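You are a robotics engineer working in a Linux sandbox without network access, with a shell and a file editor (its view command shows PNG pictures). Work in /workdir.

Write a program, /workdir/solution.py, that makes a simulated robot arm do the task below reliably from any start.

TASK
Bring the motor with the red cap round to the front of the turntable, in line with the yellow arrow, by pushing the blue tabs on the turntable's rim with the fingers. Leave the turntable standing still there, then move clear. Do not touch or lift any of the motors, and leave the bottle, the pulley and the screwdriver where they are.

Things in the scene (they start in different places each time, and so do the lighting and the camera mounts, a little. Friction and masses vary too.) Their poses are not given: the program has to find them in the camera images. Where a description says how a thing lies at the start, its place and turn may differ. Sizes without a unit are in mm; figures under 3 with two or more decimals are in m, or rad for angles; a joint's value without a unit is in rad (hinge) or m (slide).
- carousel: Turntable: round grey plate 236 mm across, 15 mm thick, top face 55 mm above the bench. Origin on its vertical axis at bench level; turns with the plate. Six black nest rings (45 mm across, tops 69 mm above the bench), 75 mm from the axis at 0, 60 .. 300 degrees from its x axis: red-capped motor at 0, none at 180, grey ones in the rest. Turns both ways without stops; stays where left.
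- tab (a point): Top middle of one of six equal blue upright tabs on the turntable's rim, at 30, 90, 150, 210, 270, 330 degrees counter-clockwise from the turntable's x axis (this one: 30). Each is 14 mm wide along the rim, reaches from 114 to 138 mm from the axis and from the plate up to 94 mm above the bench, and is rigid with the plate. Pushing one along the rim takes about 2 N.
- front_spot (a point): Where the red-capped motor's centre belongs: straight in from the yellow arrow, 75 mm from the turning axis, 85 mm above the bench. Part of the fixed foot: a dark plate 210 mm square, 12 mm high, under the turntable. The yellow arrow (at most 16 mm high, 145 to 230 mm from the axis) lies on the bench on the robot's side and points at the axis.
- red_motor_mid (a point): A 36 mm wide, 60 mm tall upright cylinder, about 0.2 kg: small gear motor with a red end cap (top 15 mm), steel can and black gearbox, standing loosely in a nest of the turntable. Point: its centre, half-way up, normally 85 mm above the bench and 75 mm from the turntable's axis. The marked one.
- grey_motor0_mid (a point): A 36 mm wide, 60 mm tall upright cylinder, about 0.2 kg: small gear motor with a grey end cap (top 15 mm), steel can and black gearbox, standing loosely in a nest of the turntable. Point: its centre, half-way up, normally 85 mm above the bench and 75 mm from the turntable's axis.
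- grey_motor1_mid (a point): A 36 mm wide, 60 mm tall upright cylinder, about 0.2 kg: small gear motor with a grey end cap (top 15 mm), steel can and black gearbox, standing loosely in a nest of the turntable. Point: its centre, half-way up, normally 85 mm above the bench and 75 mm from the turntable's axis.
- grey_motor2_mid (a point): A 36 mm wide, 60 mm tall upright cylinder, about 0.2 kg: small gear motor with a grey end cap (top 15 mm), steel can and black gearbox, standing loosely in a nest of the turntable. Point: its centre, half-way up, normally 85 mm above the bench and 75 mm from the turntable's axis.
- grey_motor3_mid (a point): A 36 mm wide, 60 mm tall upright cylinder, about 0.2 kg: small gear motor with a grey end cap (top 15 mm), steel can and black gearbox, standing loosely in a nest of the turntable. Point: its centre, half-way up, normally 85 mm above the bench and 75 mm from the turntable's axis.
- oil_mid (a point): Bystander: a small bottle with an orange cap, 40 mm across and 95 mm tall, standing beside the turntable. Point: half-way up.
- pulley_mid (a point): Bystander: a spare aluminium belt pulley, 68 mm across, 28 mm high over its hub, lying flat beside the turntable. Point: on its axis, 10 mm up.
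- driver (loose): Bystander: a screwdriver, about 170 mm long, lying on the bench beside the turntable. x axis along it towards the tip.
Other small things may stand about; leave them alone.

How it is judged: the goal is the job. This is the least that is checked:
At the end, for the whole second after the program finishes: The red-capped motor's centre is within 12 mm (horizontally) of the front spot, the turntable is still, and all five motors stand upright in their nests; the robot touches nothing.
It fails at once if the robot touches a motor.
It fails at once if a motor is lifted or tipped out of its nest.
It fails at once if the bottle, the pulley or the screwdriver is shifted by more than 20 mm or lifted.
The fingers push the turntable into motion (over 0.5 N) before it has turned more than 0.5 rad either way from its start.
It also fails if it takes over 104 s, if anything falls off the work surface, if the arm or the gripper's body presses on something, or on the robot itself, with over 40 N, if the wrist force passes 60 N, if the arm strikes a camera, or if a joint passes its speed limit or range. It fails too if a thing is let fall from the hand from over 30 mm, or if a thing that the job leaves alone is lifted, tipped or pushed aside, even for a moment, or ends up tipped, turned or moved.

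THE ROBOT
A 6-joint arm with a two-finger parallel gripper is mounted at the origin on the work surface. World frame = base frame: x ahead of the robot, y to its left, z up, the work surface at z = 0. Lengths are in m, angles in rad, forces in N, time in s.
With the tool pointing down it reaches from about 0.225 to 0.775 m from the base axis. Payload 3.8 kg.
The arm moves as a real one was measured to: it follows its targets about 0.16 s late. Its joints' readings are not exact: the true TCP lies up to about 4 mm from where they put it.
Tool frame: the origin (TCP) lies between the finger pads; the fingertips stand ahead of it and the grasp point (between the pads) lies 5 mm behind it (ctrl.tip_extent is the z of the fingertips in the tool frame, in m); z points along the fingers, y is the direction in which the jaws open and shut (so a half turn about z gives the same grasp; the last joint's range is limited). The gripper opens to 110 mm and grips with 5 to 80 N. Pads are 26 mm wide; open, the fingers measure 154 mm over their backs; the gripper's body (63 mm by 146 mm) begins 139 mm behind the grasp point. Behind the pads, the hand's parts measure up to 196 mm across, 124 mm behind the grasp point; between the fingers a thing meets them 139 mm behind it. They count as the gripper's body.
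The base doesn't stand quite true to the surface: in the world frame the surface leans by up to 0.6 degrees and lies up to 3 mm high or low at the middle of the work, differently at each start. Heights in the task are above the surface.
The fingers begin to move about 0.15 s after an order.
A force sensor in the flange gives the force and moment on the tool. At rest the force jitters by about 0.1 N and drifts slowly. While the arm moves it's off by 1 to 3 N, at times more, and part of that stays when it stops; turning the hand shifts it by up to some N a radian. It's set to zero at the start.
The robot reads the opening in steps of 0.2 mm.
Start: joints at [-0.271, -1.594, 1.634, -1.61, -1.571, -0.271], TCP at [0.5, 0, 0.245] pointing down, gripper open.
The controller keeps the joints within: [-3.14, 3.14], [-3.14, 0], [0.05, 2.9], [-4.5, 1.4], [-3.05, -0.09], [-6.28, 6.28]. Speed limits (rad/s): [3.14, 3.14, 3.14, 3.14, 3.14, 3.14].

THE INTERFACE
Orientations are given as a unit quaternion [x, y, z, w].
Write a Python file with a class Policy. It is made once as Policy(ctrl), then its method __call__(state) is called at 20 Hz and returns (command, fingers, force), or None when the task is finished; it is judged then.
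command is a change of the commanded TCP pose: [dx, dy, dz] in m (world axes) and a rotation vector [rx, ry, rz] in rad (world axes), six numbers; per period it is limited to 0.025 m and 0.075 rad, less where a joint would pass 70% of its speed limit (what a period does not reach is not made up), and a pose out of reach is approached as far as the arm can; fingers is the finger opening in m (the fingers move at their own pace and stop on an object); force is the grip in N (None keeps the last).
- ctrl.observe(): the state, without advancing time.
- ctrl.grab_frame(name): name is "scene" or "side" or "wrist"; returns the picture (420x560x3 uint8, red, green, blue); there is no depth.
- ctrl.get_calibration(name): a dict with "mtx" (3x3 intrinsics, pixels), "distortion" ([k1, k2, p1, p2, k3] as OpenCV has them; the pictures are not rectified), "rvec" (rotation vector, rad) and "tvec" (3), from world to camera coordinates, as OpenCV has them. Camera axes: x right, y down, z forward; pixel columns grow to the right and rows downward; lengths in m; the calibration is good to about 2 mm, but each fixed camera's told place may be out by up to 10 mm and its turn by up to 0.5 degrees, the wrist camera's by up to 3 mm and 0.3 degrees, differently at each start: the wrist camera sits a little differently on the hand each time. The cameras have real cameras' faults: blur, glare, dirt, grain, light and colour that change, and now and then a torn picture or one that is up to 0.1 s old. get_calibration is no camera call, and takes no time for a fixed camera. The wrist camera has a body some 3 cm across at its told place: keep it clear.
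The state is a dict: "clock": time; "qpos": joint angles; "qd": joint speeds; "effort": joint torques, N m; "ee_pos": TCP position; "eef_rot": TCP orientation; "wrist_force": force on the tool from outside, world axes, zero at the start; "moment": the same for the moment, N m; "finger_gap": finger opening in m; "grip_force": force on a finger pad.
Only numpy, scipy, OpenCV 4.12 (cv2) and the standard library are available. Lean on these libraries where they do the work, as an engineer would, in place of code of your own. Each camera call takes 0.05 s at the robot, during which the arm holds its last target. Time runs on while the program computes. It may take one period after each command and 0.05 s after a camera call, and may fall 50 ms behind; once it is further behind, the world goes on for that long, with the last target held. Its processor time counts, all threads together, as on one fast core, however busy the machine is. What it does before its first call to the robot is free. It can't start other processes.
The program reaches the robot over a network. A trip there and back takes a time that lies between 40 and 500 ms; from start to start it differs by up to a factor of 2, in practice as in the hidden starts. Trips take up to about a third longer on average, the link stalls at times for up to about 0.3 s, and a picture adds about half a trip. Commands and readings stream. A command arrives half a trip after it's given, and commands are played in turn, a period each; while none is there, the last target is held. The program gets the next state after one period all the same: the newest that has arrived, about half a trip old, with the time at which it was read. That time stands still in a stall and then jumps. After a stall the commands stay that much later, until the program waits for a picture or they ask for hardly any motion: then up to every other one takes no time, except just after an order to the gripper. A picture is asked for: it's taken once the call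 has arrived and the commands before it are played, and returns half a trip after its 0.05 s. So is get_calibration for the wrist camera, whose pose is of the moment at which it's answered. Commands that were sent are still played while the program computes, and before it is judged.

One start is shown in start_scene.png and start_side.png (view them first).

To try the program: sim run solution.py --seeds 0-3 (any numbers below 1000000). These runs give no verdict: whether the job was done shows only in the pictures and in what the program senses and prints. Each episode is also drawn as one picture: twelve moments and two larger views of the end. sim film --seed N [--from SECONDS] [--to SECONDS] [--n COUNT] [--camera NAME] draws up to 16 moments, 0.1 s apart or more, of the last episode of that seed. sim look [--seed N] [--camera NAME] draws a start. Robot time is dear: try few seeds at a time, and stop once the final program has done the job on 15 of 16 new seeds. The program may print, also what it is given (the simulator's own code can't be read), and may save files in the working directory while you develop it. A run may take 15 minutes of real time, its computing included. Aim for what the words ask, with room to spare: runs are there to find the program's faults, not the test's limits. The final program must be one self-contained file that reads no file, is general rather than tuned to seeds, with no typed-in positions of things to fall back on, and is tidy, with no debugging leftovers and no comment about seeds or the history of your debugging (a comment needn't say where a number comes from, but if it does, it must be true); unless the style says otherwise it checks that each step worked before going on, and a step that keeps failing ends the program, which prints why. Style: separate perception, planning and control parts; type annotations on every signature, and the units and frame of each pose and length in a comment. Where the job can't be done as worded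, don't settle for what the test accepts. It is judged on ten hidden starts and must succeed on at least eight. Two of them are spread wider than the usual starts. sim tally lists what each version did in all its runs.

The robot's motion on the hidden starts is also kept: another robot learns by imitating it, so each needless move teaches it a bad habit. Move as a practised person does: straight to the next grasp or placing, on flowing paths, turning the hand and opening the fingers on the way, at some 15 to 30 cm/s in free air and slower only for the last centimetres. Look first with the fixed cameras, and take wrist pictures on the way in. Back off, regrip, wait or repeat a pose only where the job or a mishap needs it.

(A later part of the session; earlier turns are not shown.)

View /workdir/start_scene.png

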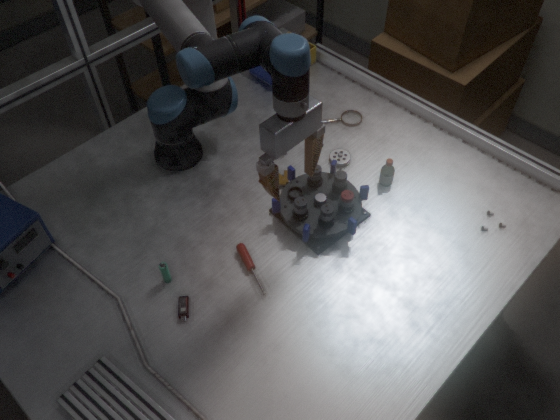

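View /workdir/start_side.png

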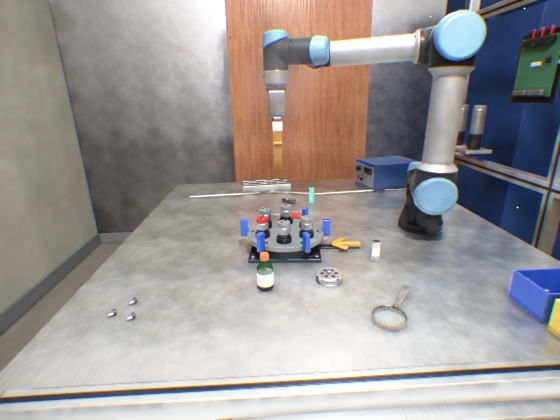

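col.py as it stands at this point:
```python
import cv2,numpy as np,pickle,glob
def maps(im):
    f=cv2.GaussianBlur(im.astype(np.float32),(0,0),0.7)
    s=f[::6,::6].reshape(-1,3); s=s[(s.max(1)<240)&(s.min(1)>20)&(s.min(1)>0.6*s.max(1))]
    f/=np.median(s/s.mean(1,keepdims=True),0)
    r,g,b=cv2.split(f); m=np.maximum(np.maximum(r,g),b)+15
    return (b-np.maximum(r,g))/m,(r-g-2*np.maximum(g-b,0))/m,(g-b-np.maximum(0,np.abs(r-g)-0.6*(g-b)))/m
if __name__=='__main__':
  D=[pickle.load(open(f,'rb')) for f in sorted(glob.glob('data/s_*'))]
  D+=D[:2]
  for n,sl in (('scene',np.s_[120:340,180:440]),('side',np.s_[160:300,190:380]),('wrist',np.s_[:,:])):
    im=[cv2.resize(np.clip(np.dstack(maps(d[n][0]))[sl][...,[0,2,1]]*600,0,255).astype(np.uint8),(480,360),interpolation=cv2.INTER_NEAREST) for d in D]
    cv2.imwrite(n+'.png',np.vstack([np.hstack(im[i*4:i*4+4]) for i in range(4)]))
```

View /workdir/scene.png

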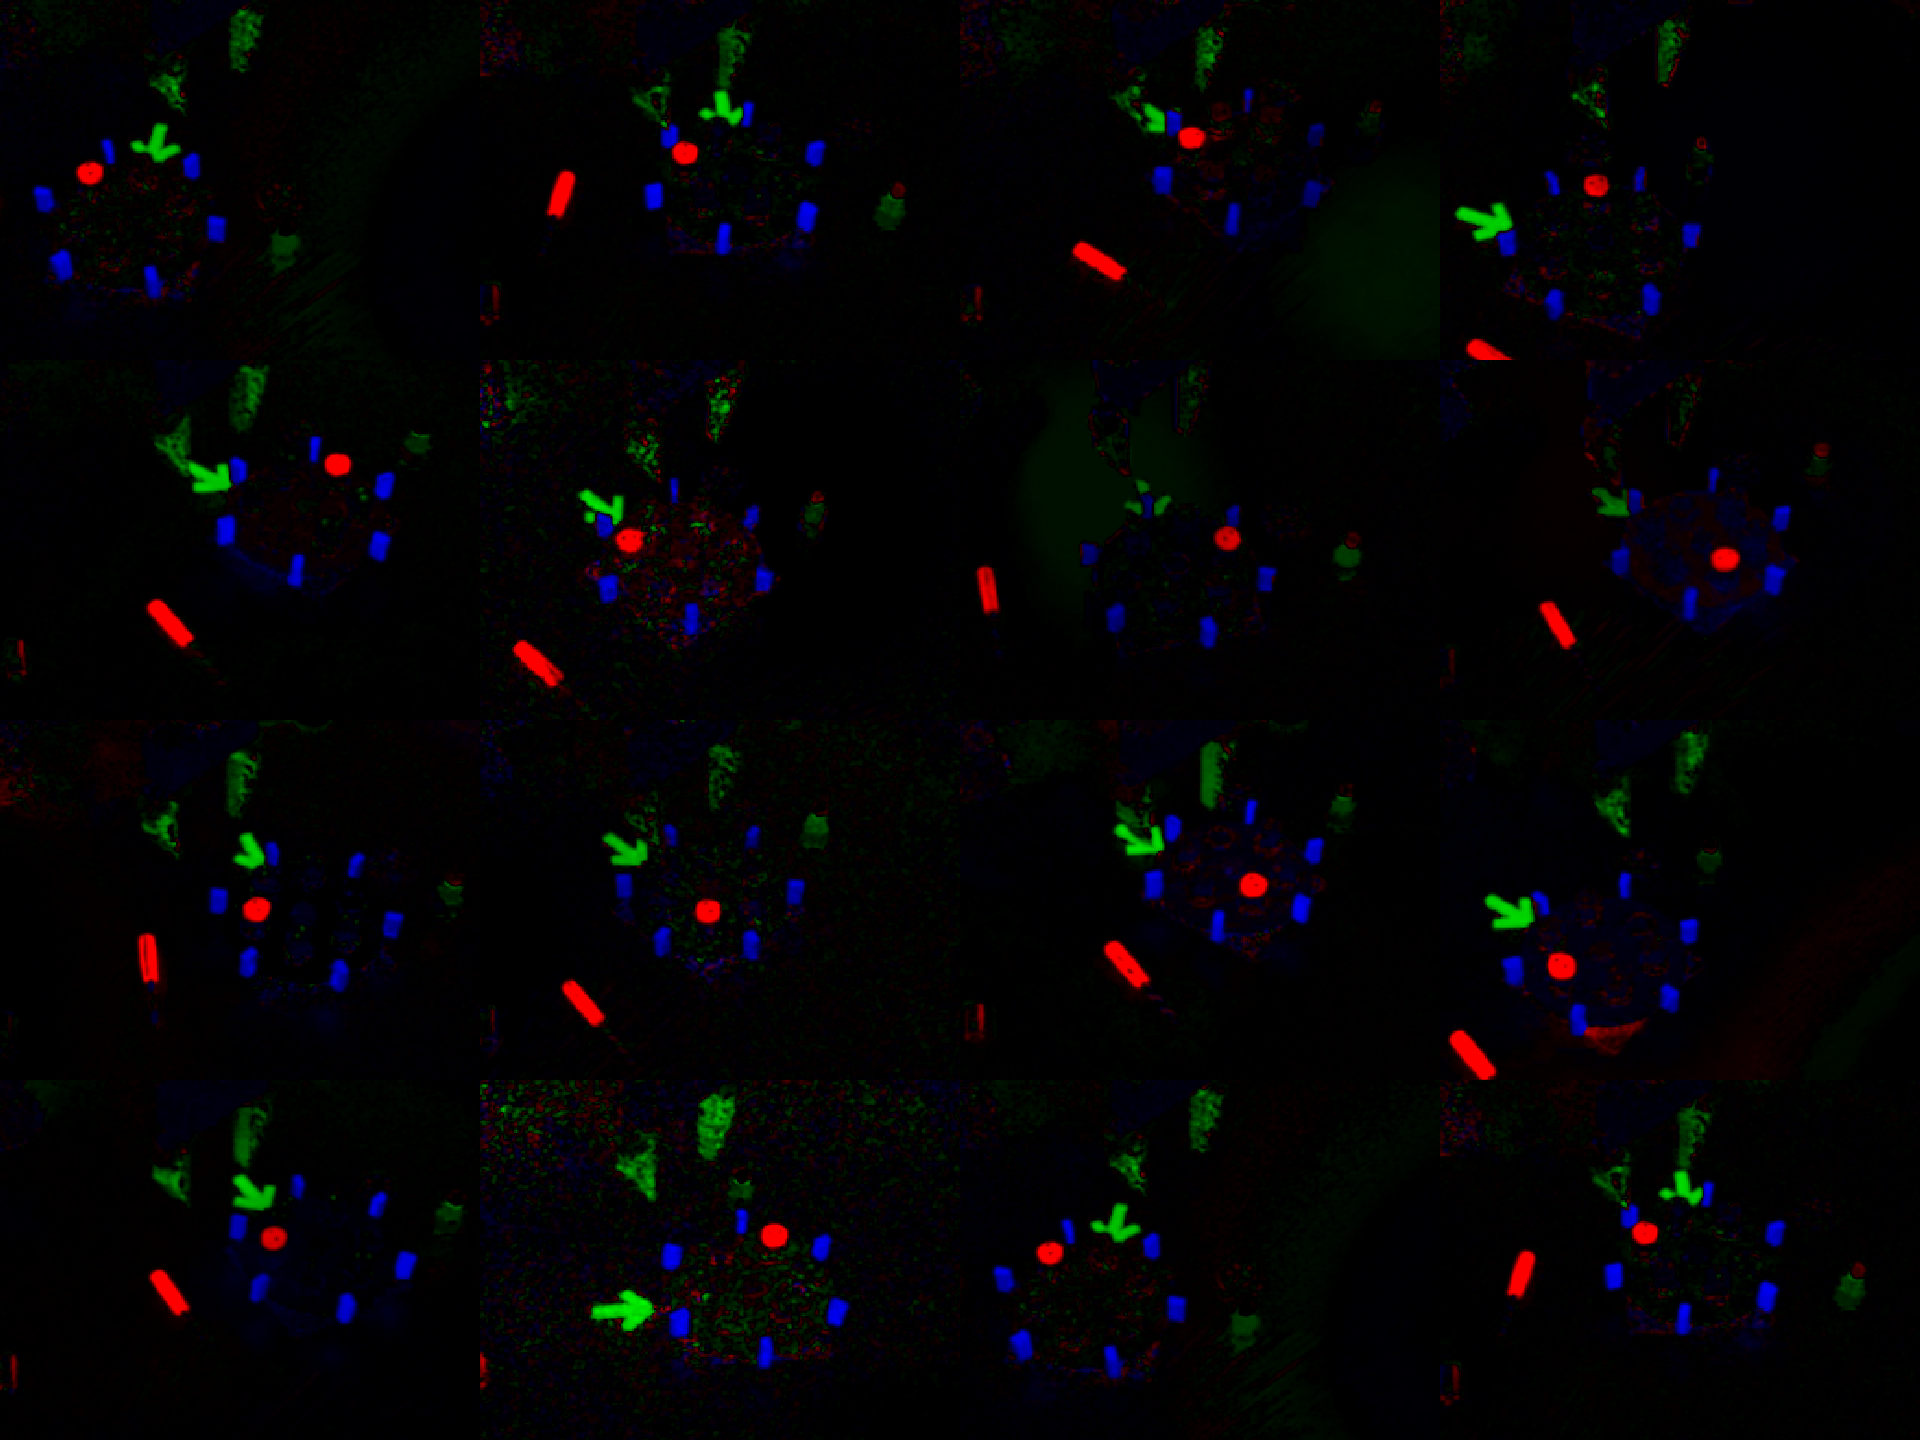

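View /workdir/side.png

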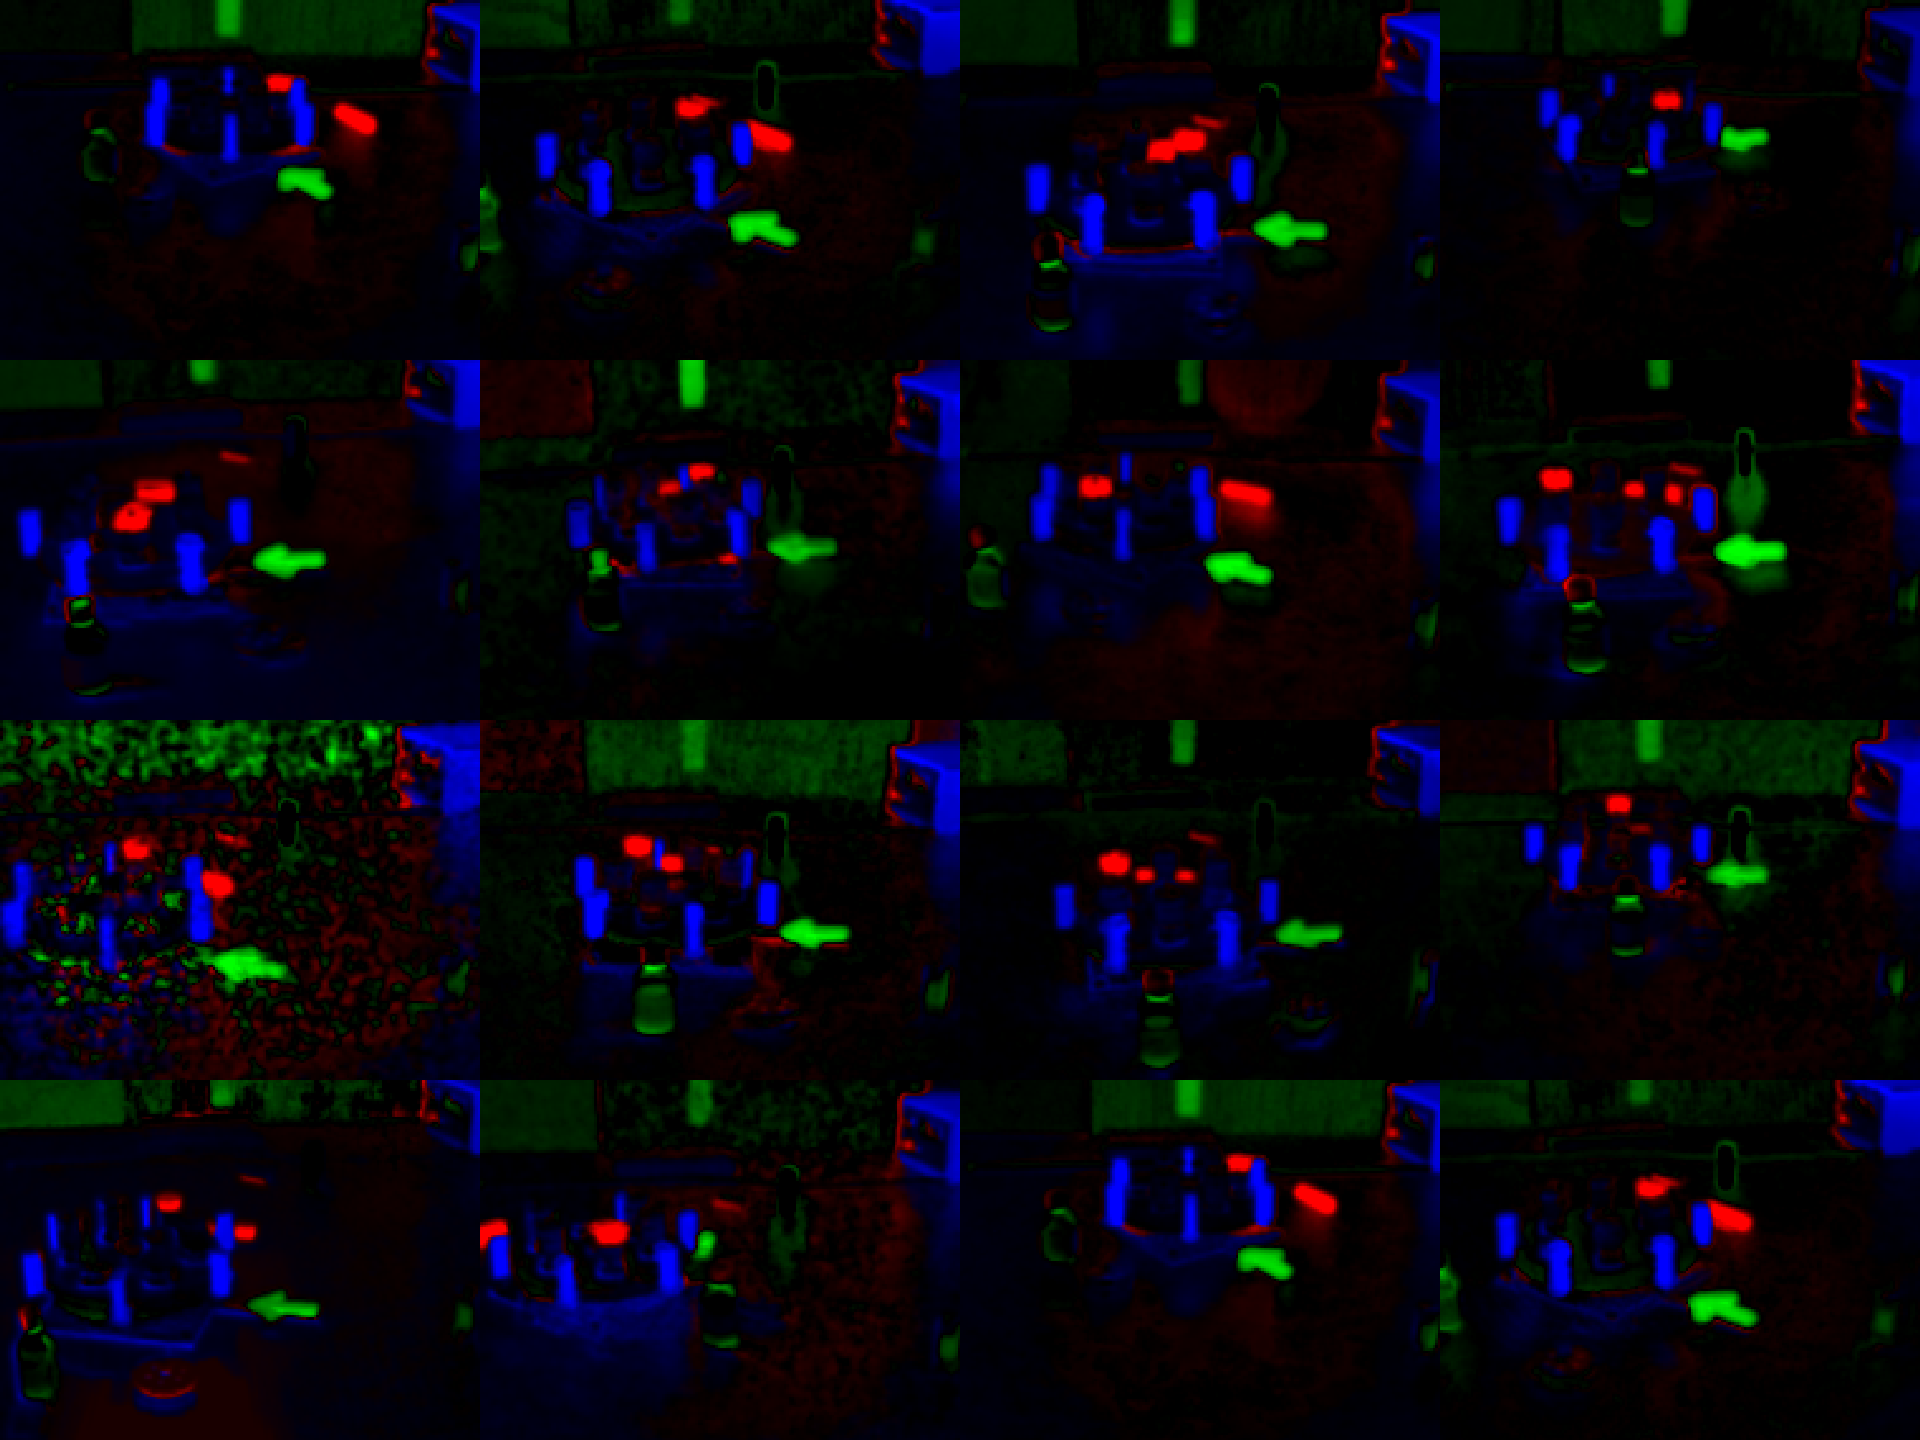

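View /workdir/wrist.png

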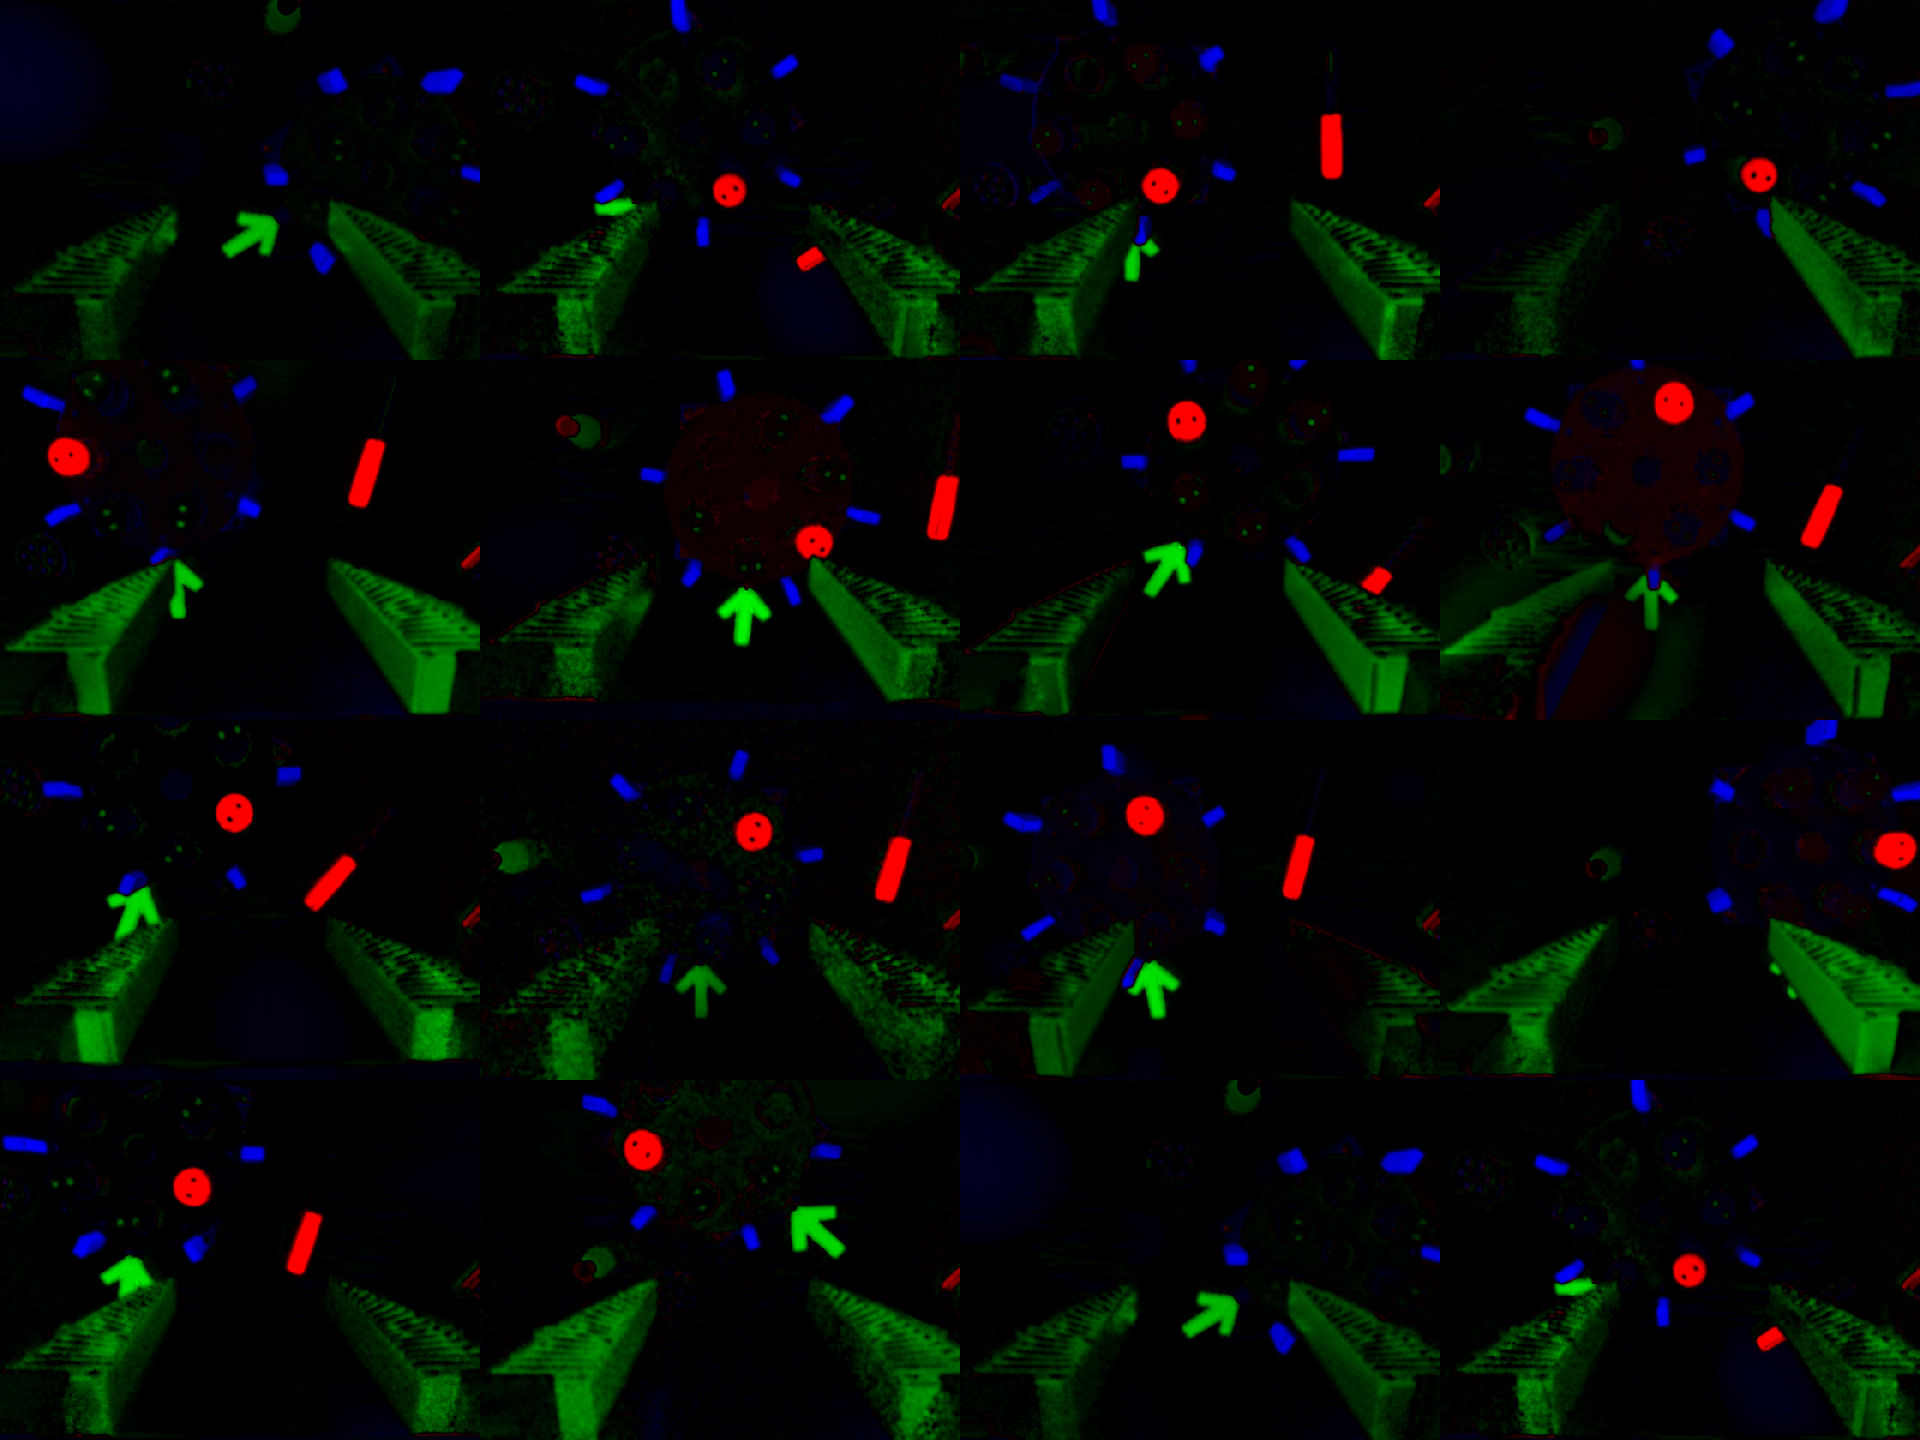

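```bash
cd /workdir; cat > head.py <<'E'
"""Turn a turntable by its rim tabs until the red-capped motor faces the yellow arrow.

The shut fingers dip in behind one tab, sweep it along the rim in one arc and
lift away. Pictures taken before the stroke aim it; pictures after it check it.

Units are m, rad, s and N, and px in pictures. Positions are in the world frame
(the robot's base) unless a comment says otherwise. A bearing is an angle about
the turntable's axis, counter-clockwise from world +x.
"""
from __future__ import annotations

from dataclasses import dataclass, replace
from itertools import product
from typing import Any, Callable, Generator, Iterable, Optional, Sequence

import cv2
import numpy as np
from scipy.ndimage import gaussian_filter1d
from scipy.optimize import least_squares
from scipy.spatial.transform import Rotation

Array = np.ndarray
State = dict[str, Any]

# The turntable: radii from its axis and heights above the bench, in m.
PITCH = np.pi / 3  # rad from one tab, or nest, to the next
TAB_BEARINGS = PITCH * (np.arange(6) + 0.5)  # rad from the red motor
TAB_RADIUS = 0.126  # to the middle of a tab
TAB_LENGTH = 0.024  # along the radius
TAB_WIDTH = 0.014  # along the rim
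TAB_TOP = 0.094
PLATE_RADIUS = 0.118
PLATE_BOTTOM, PLATE_TOP = 0.040, 0.055
NEST_RADIUS = 0.075  # to the middle of a nest
MOTOR_RADIUS = 0.018  # from the motor's own axis
MOTOR_TOP = 0.115


class StepFailed(Exception):
    """A step of the job went wrong and cannot be put right."""


def wrap(angle: float | Array, period: float = 2 * np.pi) -> float | Array:
    """The equivalent of an angle (rad) that lies within half a period of zero."""
    return (angle + period / 2) % period - period / 2


def heading(bearing: float | Array) -> Array:
    """Horizontal unit vectors (..., 2) along bearings (rad)."""
    return np.stack([np.cos(bearing), np.sin(bearing)], axis=-1)


E
cat > perc.py <<'E'
# --------------------------------------------------------------------------
# Perception
# --------------------------------------------------------------------------

def box(xs: Iterable[float], ys: Iterable[float], zs: Iterable[float]) -> Array:
    """The corners (n, 3) of a box, in the frame and unit of its limits."""
    return np.array(list(product(xs, ys, zs)))


def cylinder(radius: float, bottom: float, top: float) -> Array:
    """Points (n, 3) on both rims of a cylinder round the z axis, in m."""
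    rim = radius * heading(np.linspace(0, 2 * np.pi, 24, endpoint=False))
    return np.array([(*xy, z) for xy in rim for z in (bottom, top)])


def placed(shape: Array, origin: Sequence[float], turn: float) -> Array:
    """Points (..., 3) turned about z by `turn` (rad), then shifted to `origin` (m)."""
    c, s = np.cos(turn), np.sin(turn)
    return shape @ np.array([[c, s, 0], [-s, c, 0], [0, 0, 1]]) + origin


# Convex parts in the turntable's frame (x towards the red motor), in m.
TAB = box((-TAB_LENGTH / 2, TAB_LENGTH / 2), (-TAB_WIDTH / 2, TAB_WIDTH / 2), (PLATE_TOP, TAB_TOP))
TABS = np.array([placed(TAB + (TAB_RADIUS, 0, 0), (0, 0, 0), b) for b in TAB_BEARINGS])
NESTS = np.column_stack([NEST_RADIUS * heading(PITCH * np.arange(6)), np.zeros(6)])
MOTORS = np.array([cylinder(MOTOR_RADIUS, PLATE_TOP, MOTOR_TOP) + nest for nest in NESTS])
PLATE = cylinder(PLATE_RADIUS, PLATE_BOTTOM, PLATE_TOP)
E
cat head.py perc.py > t0.py
cat > t1.py <<'E'
from t0 import *
from col import maps
import pickle,glob
def cam(c):
    R=cv2.Rodrigues(np.array(c['rvec']))[0]; return c['mtx']@np.c_[R,c['tvec']]
def pr(P,X):
    h=X@P[:,:3].T+P[:,3]; return h[...,:2]/h[...,2:]
D=[pickle.load(open(f,'rb')) for f in sorted(glob.glob('data/s_*'))]
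out=[]
for i in (0,5,6,9,10,13):
    im,c,st=D[i]['wrist']; im=cv2.undistort(im,c['mtx'],c['distortion']); P=cam(c)
    b,r,y=maps(im)
    n,l,s,ce=cv2.connectedComponentsWithStats((b>0.18).astype(np.uint8))
    def bp(u,z): 
        H=np.c_[P[:,0],P[:,1],P[:,2]*z+P[:,3]]; w=np.linalg.solve(H,[*u,1]); return w[:2]/w[2]
    pts=np.array([bp(ce[k],0.0745) for k in range(1,n) if s[k,4]>150])
    f=least_squares(lambda p:np.hypot(*(pts-p[:2]).T)-p[2],[*pts.mean(0),.126]); print(f.x,f.fun.round(4))
    cc=f.x[:2]
    n,l,s,ce=cv2.connectedComponentsWithStats((y>(0.27 if i!=9 else .15)).astype(np.uint8))
    a=[(abs(np.hypot(*(bp(ce[k],.014)-cc))-.185),k) for k in range(1,n) if 500<s[k,4]<3000]
    q=bp(ce[min(a)[1]],.014)-cc; ph=np.arctan2(q[1],q[0])
    gx,gy=np.meshgrid(np.arange(.12,.25,.00025),np.arange(-.05,.05,.00025))
    X=placed(np.dstack([gx,gy,gx*0+.016]),(*cc,0),ph); u=pr(P,X).astype(np.float32)
    o=cv2.remap(im,u[...,0],u[...,1],cv2.INTER_CUBIC)[...,::-1].copy()
    o[::40,::4]=(0,0,255);o[::4,::40]=(0,0,255); out.append(o)
cv2.imwrite('m.png',np.vstack([np.hstack(out[:3]),np.hstack(out[3:])]))
# finger outline on the tool plane x=-0.013
d=pickle.load(open('data/p_0.pkl','rb')); out=[]
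for k in (0,1):
    im,c,st=d[k,'wrist']; im=cv2.undistort(im,c['mtx'],c['distortion']); P=cam(c)
    gy,gz=np.meshgrid(np.arange(-.11,.11,.00025),np.arange(-.13,.03,.00025))
    X=Rotation.from_quat(st['eef_rot']).apply(np.dstack([gy*0-.013,gy,gz]).reshape(-1,3))+st['ee_pos']
    u=pr(P,X).reshape(*gy.shape,2).astype(np.float32)
    o=cv2.remap(im,u[...,0],u[...,1],cv2.INTER_CUBIC)[...,::-1].copy()
    o[::40,::4]=(0,0,255);o[::4,::40]=(0,0,255); out.append(o)
cv2.imwrite('m2.png',np.hstack(out))
E
python3 t1.py
```

View /workdir/m.png

View /workdir/m2.png

```text
[ 0.49545917 -0.15100555  0.12080367] [-0.0014  0.0051 -0.0026 -0.0045  0.0035]
[ 0.54042895 -0.03664936  0.1260321 ] [ 0.0001  0.      0.0003 -0.0005 -0.0007  0.0008]
[ 0.58262332 -0.0418788   0.1264359 ] [-0.0001  0.0001  0.0003 -0.0003]
[0.51598581 0.03202378 0.13105494] [ 0.0003  0.0001 -0.0002 -0.0008 -0.0004  0.0009]
[0.51795202 0.1019215  0.12672649] [ 0.0008 -0.0002 -0.0009  0.0003 -0.0004  0.0004]
[0.63595884 0.01504114 0.12821693] [-0.0002  0.0002  0.0003 -0.0003]
```

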